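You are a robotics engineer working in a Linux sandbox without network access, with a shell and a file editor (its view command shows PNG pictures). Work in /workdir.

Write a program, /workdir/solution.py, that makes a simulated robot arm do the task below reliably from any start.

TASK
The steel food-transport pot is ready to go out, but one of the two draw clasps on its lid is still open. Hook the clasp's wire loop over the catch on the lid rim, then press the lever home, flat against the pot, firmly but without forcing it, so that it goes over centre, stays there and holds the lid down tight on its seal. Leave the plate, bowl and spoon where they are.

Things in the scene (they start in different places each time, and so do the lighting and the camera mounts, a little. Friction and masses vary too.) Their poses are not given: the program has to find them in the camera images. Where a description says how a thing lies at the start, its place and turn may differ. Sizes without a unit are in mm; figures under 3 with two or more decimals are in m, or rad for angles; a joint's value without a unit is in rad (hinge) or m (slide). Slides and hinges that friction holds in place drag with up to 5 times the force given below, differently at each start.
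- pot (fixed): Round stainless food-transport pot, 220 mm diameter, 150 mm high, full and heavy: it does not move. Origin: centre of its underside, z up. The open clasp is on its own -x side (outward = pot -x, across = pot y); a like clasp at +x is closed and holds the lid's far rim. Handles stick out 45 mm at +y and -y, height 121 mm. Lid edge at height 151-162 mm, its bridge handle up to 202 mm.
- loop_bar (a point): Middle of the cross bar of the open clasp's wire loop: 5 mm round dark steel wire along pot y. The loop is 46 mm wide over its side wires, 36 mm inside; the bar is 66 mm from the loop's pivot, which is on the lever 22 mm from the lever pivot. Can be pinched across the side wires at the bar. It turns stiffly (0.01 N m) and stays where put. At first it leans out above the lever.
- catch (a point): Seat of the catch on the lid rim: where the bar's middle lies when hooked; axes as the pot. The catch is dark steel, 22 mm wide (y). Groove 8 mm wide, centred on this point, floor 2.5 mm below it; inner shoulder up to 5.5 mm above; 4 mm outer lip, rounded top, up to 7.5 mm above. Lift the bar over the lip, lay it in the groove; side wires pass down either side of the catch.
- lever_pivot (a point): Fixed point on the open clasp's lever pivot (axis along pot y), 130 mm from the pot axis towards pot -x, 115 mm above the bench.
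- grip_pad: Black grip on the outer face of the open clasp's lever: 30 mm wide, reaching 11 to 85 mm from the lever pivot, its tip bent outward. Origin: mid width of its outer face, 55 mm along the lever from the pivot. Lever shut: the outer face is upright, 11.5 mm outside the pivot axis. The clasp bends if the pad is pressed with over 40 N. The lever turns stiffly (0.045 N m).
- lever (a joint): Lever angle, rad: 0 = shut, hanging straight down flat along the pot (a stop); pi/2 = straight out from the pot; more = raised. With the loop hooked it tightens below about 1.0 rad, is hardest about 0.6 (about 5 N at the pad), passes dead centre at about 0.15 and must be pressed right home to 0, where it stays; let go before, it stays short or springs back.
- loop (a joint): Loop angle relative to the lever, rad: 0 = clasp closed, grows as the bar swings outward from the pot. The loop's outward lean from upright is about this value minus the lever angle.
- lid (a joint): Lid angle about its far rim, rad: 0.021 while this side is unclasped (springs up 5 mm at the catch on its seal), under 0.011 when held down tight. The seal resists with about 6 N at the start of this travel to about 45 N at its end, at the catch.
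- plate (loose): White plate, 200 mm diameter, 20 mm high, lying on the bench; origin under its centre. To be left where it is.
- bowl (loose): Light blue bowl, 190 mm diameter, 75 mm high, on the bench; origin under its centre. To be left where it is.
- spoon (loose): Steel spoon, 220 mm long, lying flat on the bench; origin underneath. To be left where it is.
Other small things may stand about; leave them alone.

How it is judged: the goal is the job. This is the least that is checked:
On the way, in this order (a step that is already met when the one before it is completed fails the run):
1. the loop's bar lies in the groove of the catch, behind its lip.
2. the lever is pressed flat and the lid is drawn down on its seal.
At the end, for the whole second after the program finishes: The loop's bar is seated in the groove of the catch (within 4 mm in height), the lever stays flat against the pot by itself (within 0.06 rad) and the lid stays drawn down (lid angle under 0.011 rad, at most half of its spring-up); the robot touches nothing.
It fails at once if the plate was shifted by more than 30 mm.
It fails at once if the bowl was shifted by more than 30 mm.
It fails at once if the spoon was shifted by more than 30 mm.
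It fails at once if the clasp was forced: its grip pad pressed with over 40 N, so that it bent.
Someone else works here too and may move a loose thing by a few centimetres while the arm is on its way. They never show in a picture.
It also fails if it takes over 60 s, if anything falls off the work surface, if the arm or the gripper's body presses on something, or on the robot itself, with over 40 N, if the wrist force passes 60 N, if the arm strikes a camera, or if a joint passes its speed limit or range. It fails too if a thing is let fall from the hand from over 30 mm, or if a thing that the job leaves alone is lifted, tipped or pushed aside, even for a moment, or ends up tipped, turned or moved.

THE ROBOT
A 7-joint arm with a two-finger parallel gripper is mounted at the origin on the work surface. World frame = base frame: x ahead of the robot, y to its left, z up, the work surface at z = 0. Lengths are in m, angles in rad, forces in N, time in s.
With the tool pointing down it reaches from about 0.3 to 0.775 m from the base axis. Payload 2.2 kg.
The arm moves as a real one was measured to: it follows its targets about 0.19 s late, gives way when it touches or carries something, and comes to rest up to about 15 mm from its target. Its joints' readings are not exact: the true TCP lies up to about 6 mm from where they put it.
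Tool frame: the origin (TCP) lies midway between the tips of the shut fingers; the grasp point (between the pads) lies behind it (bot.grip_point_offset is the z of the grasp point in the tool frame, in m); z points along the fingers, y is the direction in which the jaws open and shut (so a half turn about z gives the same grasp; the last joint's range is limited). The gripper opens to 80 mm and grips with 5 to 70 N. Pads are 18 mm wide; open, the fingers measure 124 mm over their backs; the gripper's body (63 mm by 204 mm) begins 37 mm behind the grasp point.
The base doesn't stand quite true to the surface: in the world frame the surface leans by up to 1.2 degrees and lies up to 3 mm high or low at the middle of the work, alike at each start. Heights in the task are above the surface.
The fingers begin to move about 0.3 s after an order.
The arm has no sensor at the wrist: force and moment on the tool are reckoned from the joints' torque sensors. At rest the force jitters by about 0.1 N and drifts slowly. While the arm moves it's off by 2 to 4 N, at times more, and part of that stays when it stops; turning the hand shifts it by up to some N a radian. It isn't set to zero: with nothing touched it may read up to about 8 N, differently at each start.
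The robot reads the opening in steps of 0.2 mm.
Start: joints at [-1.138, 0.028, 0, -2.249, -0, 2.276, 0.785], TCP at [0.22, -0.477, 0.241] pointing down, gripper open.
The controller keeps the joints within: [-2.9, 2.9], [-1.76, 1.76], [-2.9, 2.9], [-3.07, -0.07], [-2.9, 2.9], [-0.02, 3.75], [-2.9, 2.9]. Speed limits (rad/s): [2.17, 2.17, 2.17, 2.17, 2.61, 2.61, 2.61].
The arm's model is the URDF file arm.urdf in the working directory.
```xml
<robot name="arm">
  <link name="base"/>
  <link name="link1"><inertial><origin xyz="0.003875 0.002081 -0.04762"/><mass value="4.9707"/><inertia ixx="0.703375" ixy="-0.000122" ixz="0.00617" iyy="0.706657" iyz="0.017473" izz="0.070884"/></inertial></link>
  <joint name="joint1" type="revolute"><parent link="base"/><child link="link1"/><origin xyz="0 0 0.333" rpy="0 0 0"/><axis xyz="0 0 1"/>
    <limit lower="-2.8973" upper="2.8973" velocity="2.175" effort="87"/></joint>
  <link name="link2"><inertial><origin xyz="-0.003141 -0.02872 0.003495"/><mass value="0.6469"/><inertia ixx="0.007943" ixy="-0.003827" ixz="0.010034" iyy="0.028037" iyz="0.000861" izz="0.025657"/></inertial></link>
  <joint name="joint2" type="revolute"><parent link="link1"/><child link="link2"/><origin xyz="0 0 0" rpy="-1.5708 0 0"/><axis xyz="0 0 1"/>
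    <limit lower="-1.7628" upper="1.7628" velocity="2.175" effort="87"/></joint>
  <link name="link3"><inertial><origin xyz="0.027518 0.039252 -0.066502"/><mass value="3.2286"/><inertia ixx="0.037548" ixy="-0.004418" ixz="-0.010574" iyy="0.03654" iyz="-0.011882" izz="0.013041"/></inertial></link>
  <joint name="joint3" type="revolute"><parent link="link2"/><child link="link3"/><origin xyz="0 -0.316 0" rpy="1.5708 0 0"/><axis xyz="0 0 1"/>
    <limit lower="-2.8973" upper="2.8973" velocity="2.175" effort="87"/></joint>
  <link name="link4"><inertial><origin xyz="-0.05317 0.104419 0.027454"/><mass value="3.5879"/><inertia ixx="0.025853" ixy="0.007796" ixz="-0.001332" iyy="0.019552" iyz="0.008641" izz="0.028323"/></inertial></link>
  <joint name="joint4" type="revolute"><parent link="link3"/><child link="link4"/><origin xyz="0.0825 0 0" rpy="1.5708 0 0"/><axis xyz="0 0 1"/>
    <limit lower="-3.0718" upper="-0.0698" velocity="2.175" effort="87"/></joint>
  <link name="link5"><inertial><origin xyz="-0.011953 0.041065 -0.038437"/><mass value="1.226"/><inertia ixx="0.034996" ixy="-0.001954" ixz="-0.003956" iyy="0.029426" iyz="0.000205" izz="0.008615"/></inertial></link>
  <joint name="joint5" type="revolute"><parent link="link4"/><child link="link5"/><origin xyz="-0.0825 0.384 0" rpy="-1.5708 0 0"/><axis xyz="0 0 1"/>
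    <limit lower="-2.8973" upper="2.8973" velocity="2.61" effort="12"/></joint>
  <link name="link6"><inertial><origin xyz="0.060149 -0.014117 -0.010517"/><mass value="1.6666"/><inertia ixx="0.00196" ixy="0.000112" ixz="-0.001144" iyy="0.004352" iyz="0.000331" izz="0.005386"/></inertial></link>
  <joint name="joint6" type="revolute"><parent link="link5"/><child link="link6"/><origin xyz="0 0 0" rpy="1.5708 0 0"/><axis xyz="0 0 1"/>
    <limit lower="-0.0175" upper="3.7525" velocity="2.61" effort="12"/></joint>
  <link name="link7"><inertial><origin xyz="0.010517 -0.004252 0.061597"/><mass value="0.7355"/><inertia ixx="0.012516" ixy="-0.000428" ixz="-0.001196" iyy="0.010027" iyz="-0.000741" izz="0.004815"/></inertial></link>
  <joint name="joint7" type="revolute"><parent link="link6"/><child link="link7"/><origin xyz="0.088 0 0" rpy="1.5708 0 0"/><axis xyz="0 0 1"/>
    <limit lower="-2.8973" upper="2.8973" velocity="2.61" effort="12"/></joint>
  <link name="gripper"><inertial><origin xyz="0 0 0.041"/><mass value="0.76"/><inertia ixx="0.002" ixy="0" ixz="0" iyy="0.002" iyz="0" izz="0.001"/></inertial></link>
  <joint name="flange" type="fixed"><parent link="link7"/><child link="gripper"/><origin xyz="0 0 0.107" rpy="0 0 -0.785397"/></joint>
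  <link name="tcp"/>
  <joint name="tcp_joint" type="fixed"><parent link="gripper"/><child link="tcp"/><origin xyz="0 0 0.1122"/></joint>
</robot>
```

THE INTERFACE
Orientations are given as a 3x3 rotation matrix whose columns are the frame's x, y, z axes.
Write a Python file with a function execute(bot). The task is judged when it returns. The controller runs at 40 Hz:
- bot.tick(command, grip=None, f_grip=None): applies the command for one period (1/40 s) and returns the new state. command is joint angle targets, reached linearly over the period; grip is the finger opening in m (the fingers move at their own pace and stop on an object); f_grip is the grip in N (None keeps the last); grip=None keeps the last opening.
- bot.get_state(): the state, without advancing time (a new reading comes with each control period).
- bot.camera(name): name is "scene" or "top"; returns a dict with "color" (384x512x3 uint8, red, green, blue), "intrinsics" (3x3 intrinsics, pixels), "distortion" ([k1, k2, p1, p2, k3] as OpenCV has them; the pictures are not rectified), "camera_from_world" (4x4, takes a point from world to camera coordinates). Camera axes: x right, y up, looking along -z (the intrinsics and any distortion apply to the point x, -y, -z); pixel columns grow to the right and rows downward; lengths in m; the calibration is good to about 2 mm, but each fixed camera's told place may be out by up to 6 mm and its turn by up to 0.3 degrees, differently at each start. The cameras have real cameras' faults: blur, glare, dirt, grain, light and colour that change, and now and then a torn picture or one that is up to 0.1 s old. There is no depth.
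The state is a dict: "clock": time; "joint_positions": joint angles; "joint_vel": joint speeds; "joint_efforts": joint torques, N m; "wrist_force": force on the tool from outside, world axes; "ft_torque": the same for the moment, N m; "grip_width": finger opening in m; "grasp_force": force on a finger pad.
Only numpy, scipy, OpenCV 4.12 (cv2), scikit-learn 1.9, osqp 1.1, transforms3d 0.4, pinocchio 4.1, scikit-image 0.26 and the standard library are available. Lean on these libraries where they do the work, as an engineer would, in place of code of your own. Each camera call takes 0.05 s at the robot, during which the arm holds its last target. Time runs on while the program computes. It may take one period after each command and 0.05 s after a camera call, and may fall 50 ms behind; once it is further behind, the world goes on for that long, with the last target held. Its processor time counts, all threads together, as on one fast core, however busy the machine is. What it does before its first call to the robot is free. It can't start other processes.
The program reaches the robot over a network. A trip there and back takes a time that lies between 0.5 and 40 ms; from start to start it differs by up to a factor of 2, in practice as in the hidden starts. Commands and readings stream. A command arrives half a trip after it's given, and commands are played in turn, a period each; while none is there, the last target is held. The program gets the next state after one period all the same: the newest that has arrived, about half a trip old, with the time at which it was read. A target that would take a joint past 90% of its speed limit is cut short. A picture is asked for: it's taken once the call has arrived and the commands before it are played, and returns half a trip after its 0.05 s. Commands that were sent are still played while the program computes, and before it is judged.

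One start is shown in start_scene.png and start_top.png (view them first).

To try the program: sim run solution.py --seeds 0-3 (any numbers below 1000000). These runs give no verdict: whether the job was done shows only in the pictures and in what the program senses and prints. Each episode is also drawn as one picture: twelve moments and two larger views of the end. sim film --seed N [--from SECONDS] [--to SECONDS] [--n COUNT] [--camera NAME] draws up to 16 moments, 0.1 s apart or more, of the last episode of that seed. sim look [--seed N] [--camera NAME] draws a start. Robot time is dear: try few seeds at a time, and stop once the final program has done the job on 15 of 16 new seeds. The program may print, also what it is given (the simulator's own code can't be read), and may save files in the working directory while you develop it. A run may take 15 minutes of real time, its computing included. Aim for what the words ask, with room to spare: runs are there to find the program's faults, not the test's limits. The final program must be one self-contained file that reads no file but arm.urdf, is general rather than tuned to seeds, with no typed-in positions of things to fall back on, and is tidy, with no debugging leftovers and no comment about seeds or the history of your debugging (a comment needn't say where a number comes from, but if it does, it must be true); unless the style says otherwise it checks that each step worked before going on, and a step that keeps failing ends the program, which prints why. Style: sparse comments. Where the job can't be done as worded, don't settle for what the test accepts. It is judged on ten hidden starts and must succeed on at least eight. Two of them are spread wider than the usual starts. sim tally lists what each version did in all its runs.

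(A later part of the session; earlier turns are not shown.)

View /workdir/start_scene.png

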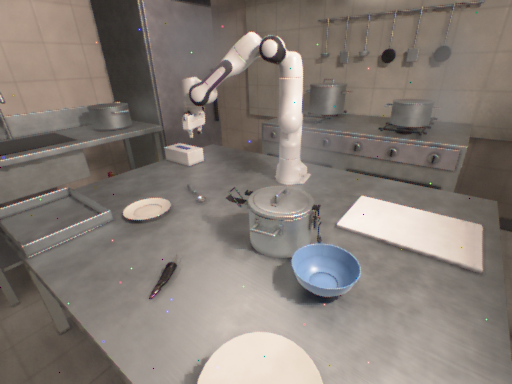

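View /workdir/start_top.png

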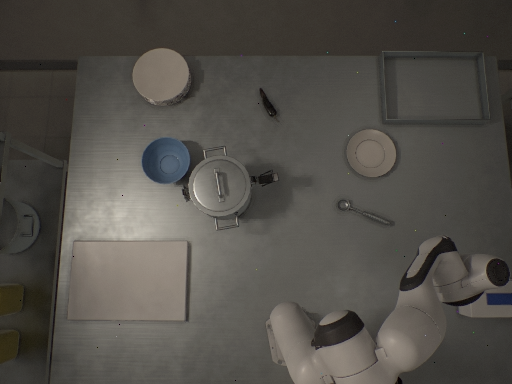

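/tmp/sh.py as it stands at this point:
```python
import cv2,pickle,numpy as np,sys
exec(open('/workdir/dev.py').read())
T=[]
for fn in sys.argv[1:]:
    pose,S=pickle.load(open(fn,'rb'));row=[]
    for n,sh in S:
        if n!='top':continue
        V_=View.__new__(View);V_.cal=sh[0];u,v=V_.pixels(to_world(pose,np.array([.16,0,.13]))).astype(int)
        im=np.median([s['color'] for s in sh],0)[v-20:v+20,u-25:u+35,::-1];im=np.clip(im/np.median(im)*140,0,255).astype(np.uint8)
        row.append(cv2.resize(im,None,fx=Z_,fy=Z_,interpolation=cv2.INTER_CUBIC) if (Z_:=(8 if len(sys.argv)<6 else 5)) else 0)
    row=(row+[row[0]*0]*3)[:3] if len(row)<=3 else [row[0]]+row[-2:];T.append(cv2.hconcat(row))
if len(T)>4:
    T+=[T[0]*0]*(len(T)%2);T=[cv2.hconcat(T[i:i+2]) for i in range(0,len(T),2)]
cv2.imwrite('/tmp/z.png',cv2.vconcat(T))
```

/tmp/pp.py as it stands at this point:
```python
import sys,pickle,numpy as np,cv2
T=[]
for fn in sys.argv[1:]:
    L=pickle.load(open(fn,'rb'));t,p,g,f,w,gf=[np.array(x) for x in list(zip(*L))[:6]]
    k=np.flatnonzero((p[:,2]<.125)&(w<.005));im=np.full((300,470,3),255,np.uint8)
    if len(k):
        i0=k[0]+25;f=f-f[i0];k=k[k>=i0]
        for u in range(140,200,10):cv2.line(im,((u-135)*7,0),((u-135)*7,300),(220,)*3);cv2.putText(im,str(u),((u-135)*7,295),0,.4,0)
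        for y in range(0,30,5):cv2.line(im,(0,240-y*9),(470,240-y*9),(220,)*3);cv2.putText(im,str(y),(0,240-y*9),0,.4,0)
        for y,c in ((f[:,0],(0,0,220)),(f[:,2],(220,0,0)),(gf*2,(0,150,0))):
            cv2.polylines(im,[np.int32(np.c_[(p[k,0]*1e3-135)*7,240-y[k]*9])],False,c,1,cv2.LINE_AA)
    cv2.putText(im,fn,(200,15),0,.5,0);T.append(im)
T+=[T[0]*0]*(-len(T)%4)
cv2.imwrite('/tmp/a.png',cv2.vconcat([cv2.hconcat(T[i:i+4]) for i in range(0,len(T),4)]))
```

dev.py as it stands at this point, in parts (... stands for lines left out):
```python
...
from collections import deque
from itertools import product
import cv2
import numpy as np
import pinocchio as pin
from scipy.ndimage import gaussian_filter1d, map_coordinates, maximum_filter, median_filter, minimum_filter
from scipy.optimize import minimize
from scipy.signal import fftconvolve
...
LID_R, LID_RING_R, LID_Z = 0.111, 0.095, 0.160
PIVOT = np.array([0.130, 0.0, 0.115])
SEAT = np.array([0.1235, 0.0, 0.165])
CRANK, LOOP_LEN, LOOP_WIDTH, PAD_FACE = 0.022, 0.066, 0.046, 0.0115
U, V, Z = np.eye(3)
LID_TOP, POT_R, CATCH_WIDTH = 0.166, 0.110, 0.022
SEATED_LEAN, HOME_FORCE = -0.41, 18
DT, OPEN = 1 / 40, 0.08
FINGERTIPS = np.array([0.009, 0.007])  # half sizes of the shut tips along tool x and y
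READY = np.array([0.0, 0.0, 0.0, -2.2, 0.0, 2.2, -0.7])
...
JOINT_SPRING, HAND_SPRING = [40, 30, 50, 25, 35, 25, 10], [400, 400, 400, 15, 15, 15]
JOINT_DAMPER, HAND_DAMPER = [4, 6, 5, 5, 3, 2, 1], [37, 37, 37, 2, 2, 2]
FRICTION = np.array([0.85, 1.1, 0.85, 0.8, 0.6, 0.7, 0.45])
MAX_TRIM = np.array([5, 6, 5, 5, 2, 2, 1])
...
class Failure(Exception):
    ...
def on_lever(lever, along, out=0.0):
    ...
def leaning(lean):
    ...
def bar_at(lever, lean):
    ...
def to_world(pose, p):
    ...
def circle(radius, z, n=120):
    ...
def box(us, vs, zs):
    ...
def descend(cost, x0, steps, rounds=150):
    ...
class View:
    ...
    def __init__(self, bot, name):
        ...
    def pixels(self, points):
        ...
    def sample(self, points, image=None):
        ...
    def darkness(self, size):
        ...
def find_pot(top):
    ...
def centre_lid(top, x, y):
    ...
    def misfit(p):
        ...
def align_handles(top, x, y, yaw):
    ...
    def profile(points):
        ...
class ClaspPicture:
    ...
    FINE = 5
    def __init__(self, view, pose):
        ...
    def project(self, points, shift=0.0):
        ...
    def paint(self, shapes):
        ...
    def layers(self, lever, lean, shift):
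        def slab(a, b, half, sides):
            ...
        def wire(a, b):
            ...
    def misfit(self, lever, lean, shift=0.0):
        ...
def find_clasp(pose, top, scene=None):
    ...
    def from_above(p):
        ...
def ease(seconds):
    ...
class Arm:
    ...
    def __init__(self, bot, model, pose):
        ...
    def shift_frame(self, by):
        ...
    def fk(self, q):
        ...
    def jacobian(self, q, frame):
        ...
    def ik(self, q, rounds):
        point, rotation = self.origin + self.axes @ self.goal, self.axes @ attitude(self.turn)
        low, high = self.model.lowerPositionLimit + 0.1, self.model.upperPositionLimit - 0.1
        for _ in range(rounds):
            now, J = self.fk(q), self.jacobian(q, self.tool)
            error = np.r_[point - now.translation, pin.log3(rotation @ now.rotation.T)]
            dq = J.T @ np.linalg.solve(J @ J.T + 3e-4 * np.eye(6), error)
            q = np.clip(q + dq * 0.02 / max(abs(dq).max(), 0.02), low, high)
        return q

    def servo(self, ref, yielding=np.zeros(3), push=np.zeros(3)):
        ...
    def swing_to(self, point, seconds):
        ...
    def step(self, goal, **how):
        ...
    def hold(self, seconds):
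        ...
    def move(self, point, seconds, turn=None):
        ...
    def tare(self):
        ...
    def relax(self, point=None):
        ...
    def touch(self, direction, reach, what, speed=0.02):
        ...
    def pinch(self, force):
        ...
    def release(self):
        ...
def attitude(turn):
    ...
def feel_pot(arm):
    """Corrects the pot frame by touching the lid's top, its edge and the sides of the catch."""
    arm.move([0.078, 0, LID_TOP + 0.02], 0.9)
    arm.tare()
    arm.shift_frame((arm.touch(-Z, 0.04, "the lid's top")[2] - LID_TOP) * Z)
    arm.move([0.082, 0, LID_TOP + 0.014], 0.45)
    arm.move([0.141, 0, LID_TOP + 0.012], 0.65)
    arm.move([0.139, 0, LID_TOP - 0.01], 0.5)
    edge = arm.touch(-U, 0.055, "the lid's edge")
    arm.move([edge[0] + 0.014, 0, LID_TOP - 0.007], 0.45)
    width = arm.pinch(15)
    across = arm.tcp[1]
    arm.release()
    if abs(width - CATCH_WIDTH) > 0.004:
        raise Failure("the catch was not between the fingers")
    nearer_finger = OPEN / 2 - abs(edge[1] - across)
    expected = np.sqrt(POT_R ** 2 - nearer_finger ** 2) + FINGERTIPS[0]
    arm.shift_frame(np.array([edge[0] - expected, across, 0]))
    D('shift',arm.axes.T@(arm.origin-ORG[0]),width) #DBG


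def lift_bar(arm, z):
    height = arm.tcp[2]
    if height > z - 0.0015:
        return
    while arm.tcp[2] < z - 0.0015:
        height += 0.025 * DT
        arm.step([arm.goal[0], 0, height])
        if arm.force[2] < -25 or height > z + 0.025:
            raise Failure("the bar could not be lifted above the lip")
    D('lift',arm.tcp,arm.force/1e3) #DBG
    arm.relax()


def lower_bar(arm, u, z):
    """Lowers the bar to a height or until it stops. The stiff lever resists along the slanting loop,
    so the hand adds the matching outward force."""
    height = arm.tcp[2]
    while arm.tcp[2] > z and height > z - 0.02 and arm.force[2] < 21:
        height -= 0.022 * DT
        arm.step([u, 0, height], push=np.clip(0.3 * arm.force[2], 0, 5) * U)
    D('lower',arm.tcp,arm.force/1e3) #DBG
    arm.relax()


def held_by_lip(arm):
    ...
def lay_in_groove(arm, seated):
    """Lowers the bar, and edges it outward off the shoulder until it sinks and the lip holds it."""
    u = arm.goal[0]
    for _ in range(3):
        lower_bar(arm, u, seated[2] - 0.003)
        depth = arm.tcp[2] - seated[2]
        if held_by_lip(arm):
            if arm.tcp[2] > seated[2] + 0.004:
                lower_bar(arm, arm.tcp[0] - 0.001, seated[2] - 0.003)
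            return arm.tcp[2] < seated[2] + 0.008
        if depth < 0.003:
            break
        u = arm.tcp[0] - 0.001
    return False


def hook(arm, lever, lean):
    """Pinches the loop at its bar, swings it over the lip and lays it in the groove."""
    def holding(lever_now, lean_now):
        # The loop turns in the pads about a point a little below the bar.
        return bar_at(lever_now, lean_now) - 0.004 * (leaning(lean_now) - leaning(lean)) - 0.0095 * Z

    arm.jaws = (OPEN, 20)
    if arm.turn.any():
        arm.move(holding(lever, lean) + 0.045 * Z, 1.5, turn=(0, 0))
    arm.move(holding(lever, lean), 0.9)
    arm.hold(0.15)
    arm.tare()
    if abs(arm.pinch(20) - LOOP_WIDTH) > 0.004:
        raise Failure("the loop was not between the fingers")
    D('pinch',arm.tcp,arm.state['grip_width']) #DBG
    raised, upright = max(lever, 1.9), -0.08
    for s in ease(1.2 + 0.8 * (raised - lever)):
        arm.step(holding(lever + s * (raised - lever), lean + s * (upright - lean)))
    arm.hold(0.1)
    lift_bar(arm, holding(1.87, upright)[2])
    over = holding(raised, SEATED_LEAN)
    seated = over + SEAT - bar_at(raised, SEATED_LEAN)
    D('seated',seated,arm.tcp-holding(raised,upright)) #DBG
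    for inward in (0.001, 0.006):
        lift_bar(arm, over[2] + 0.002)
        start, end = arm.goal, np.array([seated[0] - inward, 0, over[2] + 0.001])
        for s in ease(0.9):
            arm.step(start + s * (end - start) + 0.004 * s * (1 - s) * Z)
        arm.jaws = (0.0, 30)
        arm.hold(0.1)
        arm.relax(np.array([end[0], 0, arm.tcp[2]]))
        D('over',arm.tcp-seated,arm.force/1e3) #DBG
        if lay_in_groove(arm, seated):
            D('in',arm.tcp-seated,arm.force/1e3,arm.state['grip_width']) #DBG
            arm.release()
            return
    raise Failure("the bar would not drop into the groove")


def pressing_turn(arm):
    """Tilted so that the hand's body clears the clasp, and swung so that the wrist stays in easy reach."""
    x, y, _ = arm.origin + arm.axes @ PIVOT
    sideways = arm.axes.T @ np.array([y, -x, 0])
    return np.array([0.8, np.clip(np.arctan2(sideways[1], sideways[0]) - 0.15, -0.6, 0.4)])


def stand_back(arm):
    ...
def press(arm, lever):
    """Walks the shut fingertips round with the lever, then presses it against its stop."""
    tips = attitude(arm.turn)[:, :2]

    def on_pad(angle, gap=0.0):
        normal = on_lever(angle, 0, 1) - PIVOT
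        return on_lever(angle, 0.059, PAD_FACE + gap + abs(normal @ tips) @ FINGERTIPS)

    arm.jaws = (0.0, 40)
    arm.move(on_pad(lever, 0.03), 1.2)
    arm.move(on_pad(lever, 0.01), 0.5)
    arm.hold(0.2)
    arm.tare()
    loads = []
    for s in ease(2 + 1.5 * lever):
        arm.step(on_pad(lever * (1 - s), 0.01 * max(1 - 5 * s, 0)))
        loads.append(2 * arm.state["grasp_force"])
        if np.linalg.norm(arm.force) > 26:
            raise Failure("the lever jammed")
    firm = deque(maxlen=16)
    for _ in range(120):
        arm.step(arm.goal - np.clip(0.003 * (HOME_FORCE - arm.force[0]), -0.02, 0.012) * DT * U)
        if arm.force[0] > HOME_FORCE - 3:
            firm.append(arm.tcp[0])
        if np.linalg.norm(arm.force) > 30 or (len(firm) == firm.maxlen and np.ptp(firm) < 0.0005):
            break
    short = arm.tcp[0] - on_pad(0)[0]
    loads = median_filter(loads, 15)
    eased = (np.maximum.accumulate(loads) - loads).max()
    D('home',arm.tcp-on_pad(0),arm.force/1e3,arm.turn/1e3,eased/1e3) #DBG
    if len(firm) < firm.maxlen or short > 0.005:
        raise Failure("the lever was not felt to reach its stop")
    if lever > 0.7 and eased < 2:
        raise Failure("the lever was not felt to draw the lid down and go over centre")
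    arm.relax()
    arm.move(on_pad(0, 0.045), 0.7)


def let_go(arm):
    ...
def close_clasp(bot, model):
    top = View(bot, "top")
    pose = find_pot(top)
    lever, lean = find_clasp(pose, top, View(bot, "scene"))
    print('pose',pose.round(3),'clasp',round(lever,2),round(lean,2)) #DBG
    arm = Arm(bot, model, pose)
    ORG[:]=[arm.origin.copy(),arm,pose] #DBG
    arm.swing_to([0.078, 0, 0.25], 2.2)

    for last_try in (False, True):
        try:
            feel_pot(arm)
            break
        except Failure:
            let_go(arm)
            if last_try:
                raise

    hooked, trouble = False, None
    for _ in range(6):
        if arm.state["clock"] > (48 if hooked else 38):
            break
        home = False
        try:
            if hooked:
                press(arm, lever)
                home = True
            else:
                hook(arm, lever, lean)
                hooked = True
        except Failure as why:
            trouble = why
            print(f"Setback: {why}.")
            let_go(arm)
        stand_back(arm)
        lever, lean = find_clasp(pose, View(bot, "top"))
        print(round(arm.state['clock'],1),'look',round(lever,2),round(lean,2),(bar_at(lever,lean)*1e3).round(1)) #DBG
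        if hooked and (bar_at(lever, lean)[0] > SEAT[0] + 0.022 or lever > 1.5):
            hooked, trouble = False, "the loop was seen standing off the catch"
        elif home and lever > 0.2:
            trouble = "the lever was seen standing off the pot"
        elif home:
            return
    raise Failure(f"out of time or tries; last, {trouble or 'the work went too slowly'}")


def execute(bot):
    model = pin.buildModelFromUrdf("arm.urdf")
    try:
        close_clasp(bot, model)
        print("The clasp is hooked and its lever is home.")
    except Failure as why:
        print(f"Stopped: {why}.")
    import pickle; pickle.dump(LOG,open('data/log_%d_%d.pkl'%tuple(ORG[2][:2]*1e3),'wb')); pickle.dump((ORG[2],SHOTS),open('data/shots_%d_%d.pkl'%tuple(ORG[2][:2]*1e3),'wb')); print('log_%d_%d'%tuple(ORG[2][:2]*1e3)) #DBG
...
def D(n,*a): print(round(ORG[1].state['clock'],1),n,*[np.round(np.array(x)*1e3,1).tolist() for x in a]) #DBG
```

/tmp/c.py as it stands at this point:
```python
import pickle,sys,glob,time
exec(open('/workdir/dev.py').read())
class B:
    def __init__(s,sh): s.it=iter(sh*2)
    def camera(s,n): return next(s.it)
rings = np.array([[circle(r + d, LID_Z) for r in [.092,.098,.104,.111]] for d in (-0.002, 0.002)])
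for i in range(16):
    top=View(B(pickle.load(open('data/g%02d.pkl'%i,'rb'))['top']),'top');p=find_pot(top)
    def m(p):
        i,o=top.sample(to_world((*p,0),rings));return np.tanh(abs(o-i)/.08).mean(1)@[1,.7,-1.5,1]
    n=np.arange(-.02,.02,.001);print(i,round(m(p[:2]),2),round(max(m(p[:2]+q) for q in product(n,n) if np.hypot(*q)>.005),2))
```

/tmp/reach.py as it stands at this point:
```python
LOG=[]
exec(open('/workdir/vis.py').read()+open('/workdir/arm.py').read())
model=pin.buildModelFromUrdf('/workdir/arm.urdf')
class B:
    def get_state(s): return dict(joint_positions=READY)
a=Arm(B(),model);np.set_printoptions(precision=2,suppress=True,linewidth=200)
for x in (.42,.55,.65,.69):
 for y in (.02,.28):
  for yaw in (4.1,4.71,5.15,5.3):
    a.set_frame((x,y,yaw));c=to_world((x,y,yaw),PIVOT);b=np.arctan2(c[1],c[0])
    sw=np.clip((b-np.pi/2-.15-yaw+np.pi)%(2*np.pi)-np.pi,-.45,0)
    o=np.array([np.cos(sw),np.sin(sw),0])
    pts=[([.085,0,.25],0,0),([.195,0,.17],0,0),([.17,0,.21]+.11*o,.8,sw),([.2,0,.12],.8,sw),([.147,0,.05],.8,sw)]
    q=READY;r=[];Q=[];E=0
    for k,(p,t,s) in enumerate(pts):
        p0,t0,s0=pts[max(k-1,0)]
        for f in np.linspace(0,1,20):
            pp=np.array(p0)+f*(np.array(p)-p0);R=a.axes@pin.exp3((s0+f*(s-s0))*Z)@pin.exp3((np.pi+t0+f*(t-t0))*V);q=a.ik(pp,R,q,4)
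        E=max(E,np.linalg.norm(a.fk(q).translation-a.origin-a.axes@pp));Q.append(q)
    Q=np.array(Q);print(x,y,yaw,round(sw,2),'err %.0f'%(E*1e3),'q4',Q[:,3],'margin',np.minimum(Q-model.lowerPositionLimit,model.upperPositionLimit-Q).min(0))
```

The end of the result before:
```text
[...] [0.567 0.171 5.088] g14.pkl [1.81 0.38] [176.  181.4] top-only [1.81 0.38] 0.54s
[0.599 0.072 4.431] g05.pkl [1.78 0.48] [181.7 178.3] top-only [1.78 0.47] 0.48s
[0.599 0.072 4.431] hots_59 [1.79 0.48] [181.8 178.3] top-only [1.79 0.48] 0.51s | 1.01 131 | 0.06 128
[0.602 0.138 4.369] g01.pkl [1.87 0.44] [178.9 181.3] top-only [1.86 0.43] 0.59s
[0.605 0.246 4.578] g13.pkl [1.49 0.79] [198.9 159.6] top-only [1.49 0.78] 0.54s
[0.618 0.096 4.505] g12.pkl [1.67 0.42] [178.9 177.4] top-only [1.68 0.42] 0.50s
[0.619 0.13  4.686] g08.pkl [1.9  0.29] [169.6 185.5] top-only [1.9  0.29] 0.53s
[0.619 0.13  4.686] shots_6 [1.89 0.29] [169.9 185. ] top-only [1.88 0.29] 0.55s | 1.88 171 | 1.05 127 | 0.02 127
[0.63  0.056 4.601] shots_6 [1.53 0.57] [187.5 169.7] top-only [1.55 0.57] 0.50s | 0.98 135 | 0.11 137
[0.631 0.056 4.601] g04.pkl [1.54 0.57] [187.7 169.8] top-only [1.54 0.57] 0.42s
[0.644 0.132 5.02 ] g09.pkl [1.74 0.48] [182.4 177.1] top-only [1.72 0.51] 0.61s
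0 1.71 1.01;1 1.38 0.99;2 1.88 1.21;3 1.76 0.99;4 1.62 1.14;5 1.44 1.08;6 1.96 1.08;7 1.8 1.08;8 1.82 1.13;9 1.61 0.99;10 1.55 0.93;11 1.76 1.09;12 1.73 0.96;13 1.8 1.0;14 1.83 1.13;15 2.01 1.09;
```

```bash
cd /workdir; python - <<'E'
v=open('dev.py').read()
def rep(a,b):
    global v
    assert v.count(a)==1,a
    v=v.replace(a,b)
rep('''    """Lowers the bar to a height or until it stops. The stiff lever resists along the slanting loop,
    so the hand adds the matching outward force."""''','''    """Lowers the bar to a height; returns whether something stopped it first."""''')
rep('''        arm.step([u, 0, height], push=''','''        # The stiff lever resists along the slanting loop, which would shove the hand inward.
        arm.step([u, 0, height], push=''')
rep('''    D('lower',arm.tcp,arm.force/1e3) #DBG
    arm.relax()
''','''    D('lower',arm.tcp,arm.force/1e3) #DBG
    stopped = arm.tcp[2] > z
    arm.relax()
    return stopped
''')
rep('''        lower_bar(arm, u, seated[2] - 0.003)
        depth = arm.tcp[2] - seated[2]
''','''        stopped = lower_bar(arm, u, seated[2] - 0.003)
''')
rep("        if depth < 0.003:\n","        if not stopped or arm.tcp[0] > seated[0] + 0.009:\n")
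rep("(48 if hooked else 38)","(47 if hooked else 35)")
rep('''    arm.relax()
    arm.move(on_pad(0, 0.045), 0.7)''','''    print(f"Lever at its stop with {arm.force[0]:.0f} N; its load eased by {eased:.1f} N over centre.")
    arm.relax()
    arm.move(on_pad(0, 0.045), 0.7)''')
rep('''            arm.release()
            return
''','''            print(f"Bar held by the lip, {1000 * (arm.tcp[2] - seated[2]):+.1f} mm from the expected height.")
            arm.release()
            return
''')
rep('''        elif home:
''','''        elif home:
            print(f"The clasp is shut; the camera puts its lever at {lever:.2f} rad.")
''')
rep('''        print("The clasp is hooked and its lever is home.")\n''','')
open('dev.py','w').write(v)
open('devA.py','w').write(v.replace("for inward in (0.001, 0.006)","for inward in (-0.009, 0.002)"))
open('devB.py','w').write(v.replace("for inward in (0.001, 0.006)","for inward in (0.008, 0.002)"))
E
cat > /tmp/reach.py <<'E'
exec(open('/workdir/dev.py').read())
model=pin.buildModelFromUrdf('/workdir/arm.urdf')
class B:
    def get_state(s): return dict(joint_positions=READY)
np.set_printoptions(precision=2,suppress=True,linewidth=200)
for x,y,yaw in product((.42,.65,.69),(.02,.28),(4.1,4.3,5.15,5.3)):
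    a=Arm(B(),model,(x,y,yaw));T=pressing_turn(a);sb=np.array([.17,0,.19])+.11*pin.exp3(T[1]*Z)@U
    pts=[([.078,0,.25],0),([.2,0,.15],0),([.13,0,.21],0),(sb,1),([.205,0,.123],1),([.147,0,.055],1),(sb,1)]
    a.goal=np.array(pts[0][0]);q=a.ik(READY,150);Q=[];E=[];sp=0
    for k,(p,t) in enumerate(pts):
        p0,t0=pts[max(k-1,0)]
        for f in ease(1.4):
            a.goal=np.array(p0)+f*(np.array(p)-p0);a.turn=T*(t0+f*(t-t0));q1=a.ik(q,2);sp=max(sp,abs(q1-q).max()/DT);q=q1
        E.append(np.linalg.norm(a.fk(q).translation-a.origin-a.axes@a.goal)*1e3);Q.append(q)
    Q=np.array(Q);print(x,y,yaw,T[1].round(2),'err',np.round(E).astype(int),'q4',Q[:,3],'margin %.2f speed %.2f'%(np.minimum(Q-model.lowerPositionLimit,model.upperPositionLimit-Q).min(),sp))
E
python /tmp/reach.py; mv data/shots_* data/log_* old; sim run devA.py --seeds 9 | grep -v drawn; sim run devB.py --seeds 10 | grep -v drawn
```

```text
0.42 0.02 4.1 0.22 err [0 0 0 0 0 0 0] q4 [-2.7  -2.92 -2.81 -2.57 -2.7  -2.64 -2.57] margin 0.16 speed 1.60
0.42 0.02 4.3 -0.0 err [0 0 0 0 0 0 0] q4 [-2.66 -2.79 -2.74 -2.48 -2.58 -2.57 -2.48] margin 0.28 speed 1.60
0.42 0.02 5.15 -0.6 err [0 0 0 0 0 0 0] q4 [-2.47 -2.29 -2.41 -1.95 -2.03 -2.16 -1.95] margin 0.60 speed 1.01
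0.42 0.02 5.3 -0.6 err [0 0 0 0 0 0 0] q4 [-2.44 -2.22 -2.36 -1.77 -1.89 -2.05 -1.77] margin 0.63 speed 1.01
0.42 0.28 4.1 0.4 err [ 0  0  0 37  1  0 34] q4 [-2.54 -2.95 -2.72 -2.97 -2.97 -2.77 -2.97] margin 0.10 speed 1.60
0.42 0.28 4.3 0.4 err [0 0 0 0 0 0 0] q4 [-2.51 -2.87 -2.68 -2.74 -2.79 -2.64 -2.74] margin 0.21 speed 1.60
0.42 0.28 5.15 -0.26 err [0 0 0 0 0 0 0] q4 [-2.33 -2.35 -2.36 -2.13 -2.18 -2.23 -2.13] margin 0.72 speed 1.15
0.42 0.28 5.3 -0.4 err [0 0 0 0 0 0 0] q4 [-2.29 -2.24 -2.29 -2.05 -2.09 -2.16 -2.05] margin 0.78 speed 1.10
0.65 0.02 4.1 0.31 err [0 0 0 0 0 0 0] q4 [-1.93 -2.2  -2.07 -1.95 -2.07 -2.   -1.95] margin 0.87 speed 1.60
0.65 0.02 4.3 0.1 err [0 0 0 0 0 0 0] q4 [-1.87 -2.06 -1.97 -1.83 -1.92 -1.9  -1.83] margin 1.02 speed 1.50
0.65 0.02 5.15 -0.6 err [0 0 0 0 0 0 0] q4 [-1.58 -1.25 -1.47 -0.88 -0.96 -1.26 -0.88] margin 0.67 speed 0.87
0.65 0.02 5.3 -0.6 err [ 0  0  0 33 17  0 33] q4 [-1.53 -1.06 -1.38 -0.47 -0.47 -0.97 -0.46] margin 0.33 speed 1.60
0.65 0.28 4.1 0.4 err [0 0 0 0 0 0 0] q4 [-1.78 -2.23 -1.99 -2.28 -2.28 -2.1  -2.28] margin 0.79 speed 1.60
0.65 0.28 4.3 0.4 err [0 0 0 0 0 0 0] q4 [-1.73 -2.11 -1.92 -1.99 -2.07 -1.95 -1.99] margin 0.96 speed 1.60
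0.65 0.28 5.15 -0.36 err [0 0 0 0 0 0 0] q4 [-1.41 -1.33 -1.4  -1.2  -1.22 -1.35 -1.2 ] margin 0.74 speed 0.86
0.65 0.28 5.3 -0.5 err [0 0 0 0 0 0 0] q4 [-1.34 -1.11 -1.28 -1.01 -1.   -1.21 -1.01] margin 0.66 speed 0.81
0.69 0.02 4.1 0.32 err [0 0 0 0 0 0 0] q4 [-1.76 -2.06 -1.91 -1.81 -1.94 -1.86 -1.81] margin 1.02 speed 1.60
0.69 0.02 4.3 0.11 err [0 0 0 0 0 0 0] q4 [-1.7  -1.9  -1.8  -1.68 -1.78 -1.75 -1.68] margin 1.00 speed 1.39
0.69 0.02 5.15 -0.6 err [ 0  0  0 17 12  0 16] q4 [-1.35 -0.88 -1.21 -0.46 -0.46 -0.97 -0.46] margin 0.31 speed 1.60
0.69 0.02 5.3 -0.6 err [  0   7 266  68  53  14  67] q4 [-1.28 -0.48 -0.17 -0.48 -0.48 -0.48 -0.48] margin 0.10 speed 1.60
0.69 0.28 4.1 0.4 err [0 0 0 0 0 0 0] q4 [-1.6  -2.08 -1.83 -2.15 -2.15 -1.97 -2.15] margin 0.92 speed 1.60
0.69 0.28 4.3 0.4 err [0 0 0 0 0 0 0] q4 [-1.55 -1.96 -1.75 -1.84 -1.93 -1.8  -1.84] margin 0.99 speed 1.60
0.69 0.28 5.15 -0.37 err [0 0 0 0 0 0 0] q4 [-1.15 -1.   -1.12 -0.84 -0.87 -1.07 -0.84] margin 0.59 speed 0.76
0.69 0.28 5.3 -0.52 err [  0   2 150   7  11   0   7] q4 [-1.04 -0.47 -0.17 -0.46 -0.46 -0.87 -0.48] margin 0.10 speed 1.60
seed 9: ran (39.99 s, 0.93 s of it while the program computed)
  peaks (forces smoothed over 0.04 s; joint_speed as a share of its limit): {'wrist_N': 22.59, 'joint_speed': 0.58}
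  printed:
    pose [0.644 0.132 5.02 ] clasp 1.76 0.49
    10.0 shift [10.4, -5.3, 2.6] 22.0
    11.9 pinch [182.6, -0.4, 168.0] 45.3
    13.7 lift [148.0, 0.1, 175.9] [5.3, -0.5, -8.3]
    14.1 seated [127.0, 0.0, 155.4] [-0.1, -0.1, -1.3]
    15.5 over [10.6, 0.0, 19.6] [5.0, -1.3, 1.8]
    17.2 lower [138.3, -0.4, 152.3] [0.7, -5.6, 20.2]
    18.3 pull [4.9, 0.1, 0.2] [-2.8, 1.2, -3.9]
    19.9 lift [146.4, 0.2, 175.3] [3.1, -0.3, -9.5]
    21.7 over [-0.4, 0.2, 19.5] [4.6, -0.6, 1.1]
    23.3 lower [127.0, -0.2, 154.6] [-0.4, -5.1, 21.1]
    24.8 pull [3.4, 0.1, 1.0] [-9.7, 0.2, -4.6]
    25.2 in [3.0, 0.1, 0.7] [-0.1, -1.0, 0.2] 45.1
    Bar held by the lip, +0.7 mm from the expected height.
    27.8 look 0.98 -0.26 [131.3   0.  166.5]
    35.6 home [-6.4, 0.2, -2.1] [18.6, 2.9, -5.0] [0.8, -0.5] 5.1
    Lever at its stop with 19 N; its load eased by 5.1 N over centre.
    38.1 look 0.0 0.02 [131.4   0.  159. ]
    The clasp is shut; the camera puts its lever at 0.00 rad.
    log_643_131
1 run
seed 10: ran (35.53 s, 0.89 s of it while the program computed)
  peaks (forces smoothed over 0.04 s; joint_speed as a share of its limit): {'wrist_N': 25.11, 'joint_speed': 0.61}
  printed:
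    pose [0.542 0.133 4.485] clasp 1.74 0.33
    10.3 shift [3.7, 6.2, 3.1] 22.2
    12.1 pinch [173.1, 0.3, 172.1] 45.1
    13.8 lift [148.3, 0.1, 176.1] [3.5, 3.8, -6.4]
    14.2 seated [126.4, 0.0, 155.6] [1.7, 0.2, -1.7]
    15.6 over [-3.4, 0.0, 14.4] [4.3, 2.1, -3.8]
    16.6 lower [118.6, -0.2, 164.6] [-0.6, -5.1, 21.6]
    17.7 pull [4.7, 0.1, 2.2] [-1.2, 0.5, -1.1]
    19.3 lower [126.1, -0.2, 157.3] [-0.0, -6.7, 21.2]
    20.7 pull [3.3, 0.1, 0.9] [-9.1, 1.9, -5.9]
    21.1 in [2.3, -0.1, 3.0] [-0.2, 0.6, -2.0] 44.9
    Bar held by the lip, +3.0 mm from the expected height.
    23.6 look 1.05 -0.27 [131.2   0.  167.6]
    31.2 home [-3.3, 0.2, -1.2] [19.4, -7.0, 7.7] [0.8, 0.1] 5.8
    Lever at its stop with 19 N; its load eased by 5.8 N over centre.
    33.7 look 0.0 -0.02 [128.5   0.  159. ]
    The clasp is shut; the camera puts its lever at 0.00 rad.
    log_542_132
1 run
```

```bash
cd /workdir; python - <<'E'
v=open('dev.py').read()
def rep(a,b):
    global v
    assert v.count(a)==1,a
    v=v.replace(a,b)
a=v.index('def pressing_turn');b=v.index('    loads = []')
v=v[:a]+'''def sideways(arm):
    """The heading, in the pot frame, that leads away from the clasp without stretching the arm."""
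    x, y, _ = arm.origin + arm.axes @ PIVOT
    u, v, _ = arm.axes.T @ np.array([y, -x, 0])
    return np.arctan2(v, u) - 0.15


def pressing_turn(arm, lever):
    """Tilted so that the hand's body clears the clasp, and swung so that the wrist stays in easy reach."""
    return np.array([0.8 - 0.25 * min(lever, 1), np.clip(sideways(arm), -0.6, 0.4)])


def stand_back(arm):
    """Takes the hand out of the top camera's view of the clasp."""
    if not arm.turn.any():
        arm.move([arm.goal[0] + 0.005, 0, 0.21], 0.6)
    arm.move(np.array([0.18, 0, 0.19]) + 0.13 * pin.exp3(sideways(arm) * Z) @ U, 1.5, pressing_turn(arm, 1))


def press(arm, lever):
    """Walks the shut fingertips round with the lever, then presses it against its stop."""
    def on_pad(angle, gap=0.0):
        normal = on_lever(angle, 0, 1) - PIVOT
        tips = attitude(pressing_turn(arm, angle))[:, :2]
        return on_lever(angle, 0.059, PAD_FACE + gap + abs(normal @ tips) @ FINGERTIPS)

    arm.jaws = (0.0, 40)
    arm.move(on_pad(lever, 0.03), 1.3, pressing_turn(arm, lever))
    arm.move(on_pad(lever, 0.01), 0.5)
    arm.hold(0.2)
    arm.tare()
'''+v[b:]
rep('''        arm.step(on_pad(lever * (1 - s),''','''        arm.turn = pressing_turn(arm, lever * (1 - s))
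        arm.step(on_pad(lever * (1 - s),''')
rep('''upperPositionLimit - 0.1
''','''upperPositionLimit - 0.1
        high[3] = -0.6  # keeps the elbow bent
''')
open('dev.py','w').write(v)
s=open('/tmp/reach.py').read()
s=s.replace("T=pressing_turn(a);sb=np.array([.17,0,.19])+.11*pin.exp3(T[1]*Z)@U","T=pressing_turn(a,1);T0=pressing_turn(a,0);sb=np.array([.18,0,.19])+.13*pin.exp3(sideways(a)*Z)@U;O=T*0")
s=s.replace("[([.078,0,.25],0),([.2,0,.15],0),([.13,0,.21],0),(sb,1),([.205,0,.123],1),([.147,0,.055],1),(sb,1)]","[([.078,0,.25],O),([.2,0,.15],O),([.13,0,.21],O),(sb,T),([.205,0,.123],T),([.147,0,.055],T0),([.195,0,.055],T0),(sb,T)]").replace("T*(t0+f*(t-t0))","t0+f*(t-t0)")
open('/tmp/reach.py','w').write(s)
E
python /tmp/reach.py | grep -v "err \[0 0 0 0 0 0 0 0\]"; mv data/shots_* data/log_* old; sim run dev.py --seeds 11-14 | grep -v drawn;  python /tmp/sh.py data/shots_*; python /tmp/pp.py data/log_*
```

View /tmp/z.png

View /tmp/a.png

```text
0.42 0.28 4.1 0.4 err [ 0  0  0  0 11  0  0  0] q4 [-2.54 -2.95 -2.72 -2.85 -2.97 -2.76 -2.84 -2.85] margin 0.10 speed 1.60
0.65 0.02 5.3 -0.6 err [  0   0   0  35  32   0 132  33] q4 [-1.53 -1.06 -1.38 -0.6  -0.6  -0.95 -0.6  -0.6 ] margin 0.24 speed 1.51
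0.69 0.02 5.15 -0.6 err [  0   0   0  53  34   0 110  52] q4 [-1.35 -0.88 -1.21 -0.6  -0.6  -0.95 -0.6  -0.6 ] margin 0.25 speed 1.40
0.69 0.02 5.3 -0.6 err [  0  83   0 220 235 127 278 223] q4 [-1.28 -0.6  -1.08 -0.6  -0.6  -0.6  -0.6  -0.6 ] margin 0.11 speed 1.60
0.69 0.28 5.3 -0.52 err [  0  44   0  99  64   0 114  98] q4 [-1.04 -0.6  -0.94 -0.6  -0.6  -0.86 -0.6  -0.6 ] margin 0.23 speed 1.29
seed 11: ran (33.37 s, 0.78 s of it while the program computed)
  peaks (forces smoothed over 0.04 s; joint_speed as a share of its limit): {'wrist_N': 23.28, 'joint_speed': 0.56}
  printed:
    pose [0.504 0.107 4.386] clasp 1.61 0.7
    10.2 shift [1.7, 9.5, 3.5] 22.0
    12.1 pinch [195.1, -0.1, 157.0] 45.1
    14.0 lift [149.5, 0.2, 175.9] [0.7, 1.2, -11.2]
    14.4 seated [127.7, 0.0, 154.9] [0.9, 0.3, 1.2]
    15.8 over [0.0, 0.2, 18.9] [0.9, -1.1, 2.7]
    17.1 lower [127.0, 0.0, 157.8] [-2.4, -7.6, 21.5]
    18.4 pull [2.5, 0.1, 0.8] [-9.4, 1.1, -6.2]
    18.8 in [1.6, 0.1, 4.0] [-1.5, -0.2, -1.9] 44.9
    Bar held by the lip, +4.0 mm from the expected height.
    21.4 look 1.05 -0.28 [131.    0.  167.5]
    28.9 home [-2.8, 0.4, -1.5] [19.3, -4.6, 3.7] [0.8, 0.1] 5.6
    Lever at its stop with 19 N; its load eased by 5.6 N over centre.
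    31.5 look 0.11 -0.04 [129.9   0.  159.1]
    The clasp is shut; the camera puts its lever at 0.11 rad.
    log_503_107
seed 12: ran (33.61 s, 0.79 s of it while the program computed)
  peaks (forces smoothed over 0.04 s; joint_speed as a share of its limit): {'wrist_N': 22.41, 'joint_speed': 0.46}
  printed:
    pose [0.618 0.096 4.506] clasp 1.68 0.43
    10.0 shift [9.9, 4.2, 2.6] 22.2
    11.8 pinch [179.2, 0.4, 167.5] 45.3
    13.8 lift [148.4, 0.3, 176.1] [0.8, 1.6, -13.3]
    14.2 seated [126.7, 0.0, 155.5] [1.3, 0.3, 0.4]
    15.6 over [1.3, -0.0, 18.4] [3.4, 1.3, -0.3]
    17.0 lower [127.1, -0.2, 156.5] [-2.1, -5.3, 21.7]
    18.3 pull [3.3, 0.1, 1.1] [-9.2, 2.5, -4.1]
    18.7 in [3.0, -0.1, 2.6] [-1.0, 1.2, -1.4] 44.9
    Bar held by the lip, +2.6 mm from the expected height.
    21.4 look 1.07 -0.28 [131.1   0.  167.8]
    29.2 home [-3.9, 0.1, -1.8] [17.9, -6.1, 3.7] [0.8, -0.0] 5.8
    Lever at its stop with 18 N; its load eased by 5.8 N over centre.
    31.8 look 0.08 -0.01 [131.2   0.  159.1]
    The clasp is shut; the camera puts its lever at 0.08 rad.
    log_618_95
seed 13: ran (33.52 s, 0.92 s of it while the program computed)
  peaks (forces smoothed over 0.04 s; joint_speed as a share of its limit): {'wrist_N': 22.07, 'joint_speed': 0.52}
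  printed:
    pose [0.605 0.246 4.578] clasp 1.5 0.79
    9.9 shift [13.9, -3.1, 2.3] 22.0
    11.8 pinch [199.1, -0.0, 150.8] 44.9
    13.8 lift [150.1, -0.1, 175.4] [5.0, 0.3, -7.2]
    14.2 seated [127.9, 0.0, 154.7] [1.6, 0.1, -0.4]
    15.6 over [2.2, -0.3, 17.5] [6.2, -1.2, 0.0]
    16.7 lower [130.4, -0.4, 154.2] [4.4, -6.6, 21.6]
    18.1 pull [3.1, 0.0, 0.9] [-9.6, 1.2, -4.2]
    18.5 in [5.2, -0.5, 0.8] [-0.3, 0.3, -0.7] 44.9
    Bar held by the lip, +0.8 mm from the expected height.
    21.2 look 1.02 -0.27 [131.3   0.  167.2]
    29.1 home [-7.3, -0.0, -1.1] [19.8, -8.8, 5.1] [0.8, 0.2] 4.4
    Lever at its stop with 20 N; its load eased by 4.4 N over centre.
    31.7 look 0.09 -0.25 [115.4   0.  157. ]
    The clasp is shut; the camera puts its lever at 0.09 rad.
    log_604_246
seed 14: ran (32.82 s, 0.86 s of it while the program computed)
  peaks (forces smoothed over 0.04 s; joint_speed as a share of its limit): {'wrist_N': 22.06, 'joint_speed': 0.58}
  printed:
    pose [0.567 0.171 5.088] clasp 1.8 0.38
    9.8 shift [13.8, -1.9, 2.8] 22.0
    11.7 pinch [175.9, -0.2, 171.9] 45.1
    13.0 seated [126.6, 0.0, 155.5] [1.2, 0.1, -1.2]
    14.4 over [0.1, 0.1, 18.4] [3.2, 1.3, -1.2]
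    15.9 lower [127.2, -0.2, 156.9] [-2.5, -4.6, 21.1]
    17.2 pull [0.8, 0.0, 0.8] [-9.3, 0.8, -2.1]
    17.6 in [0.8, 0.0, 2.8] [0.5, -0.2, 1.1] 44.9
    Bar held by the lip, +2.8 mm from the expected height.
    20.3 look 1.01 -0.26 [131.5   0.  167.1]
    28.4 home [-6.4, 0.1, -1.7] [18.9, 1.4, -4.9] [0.8, -0.5] 5.0
    Lever at its stop with 19 N; its load eased by 5.0 N over centre.
    31.0 look 0.0 0.04 [132.8   0.  158.9]
    The clasp is shut; the camera puts its lever at 0.00 rad.
    log_566_170
4 run
```

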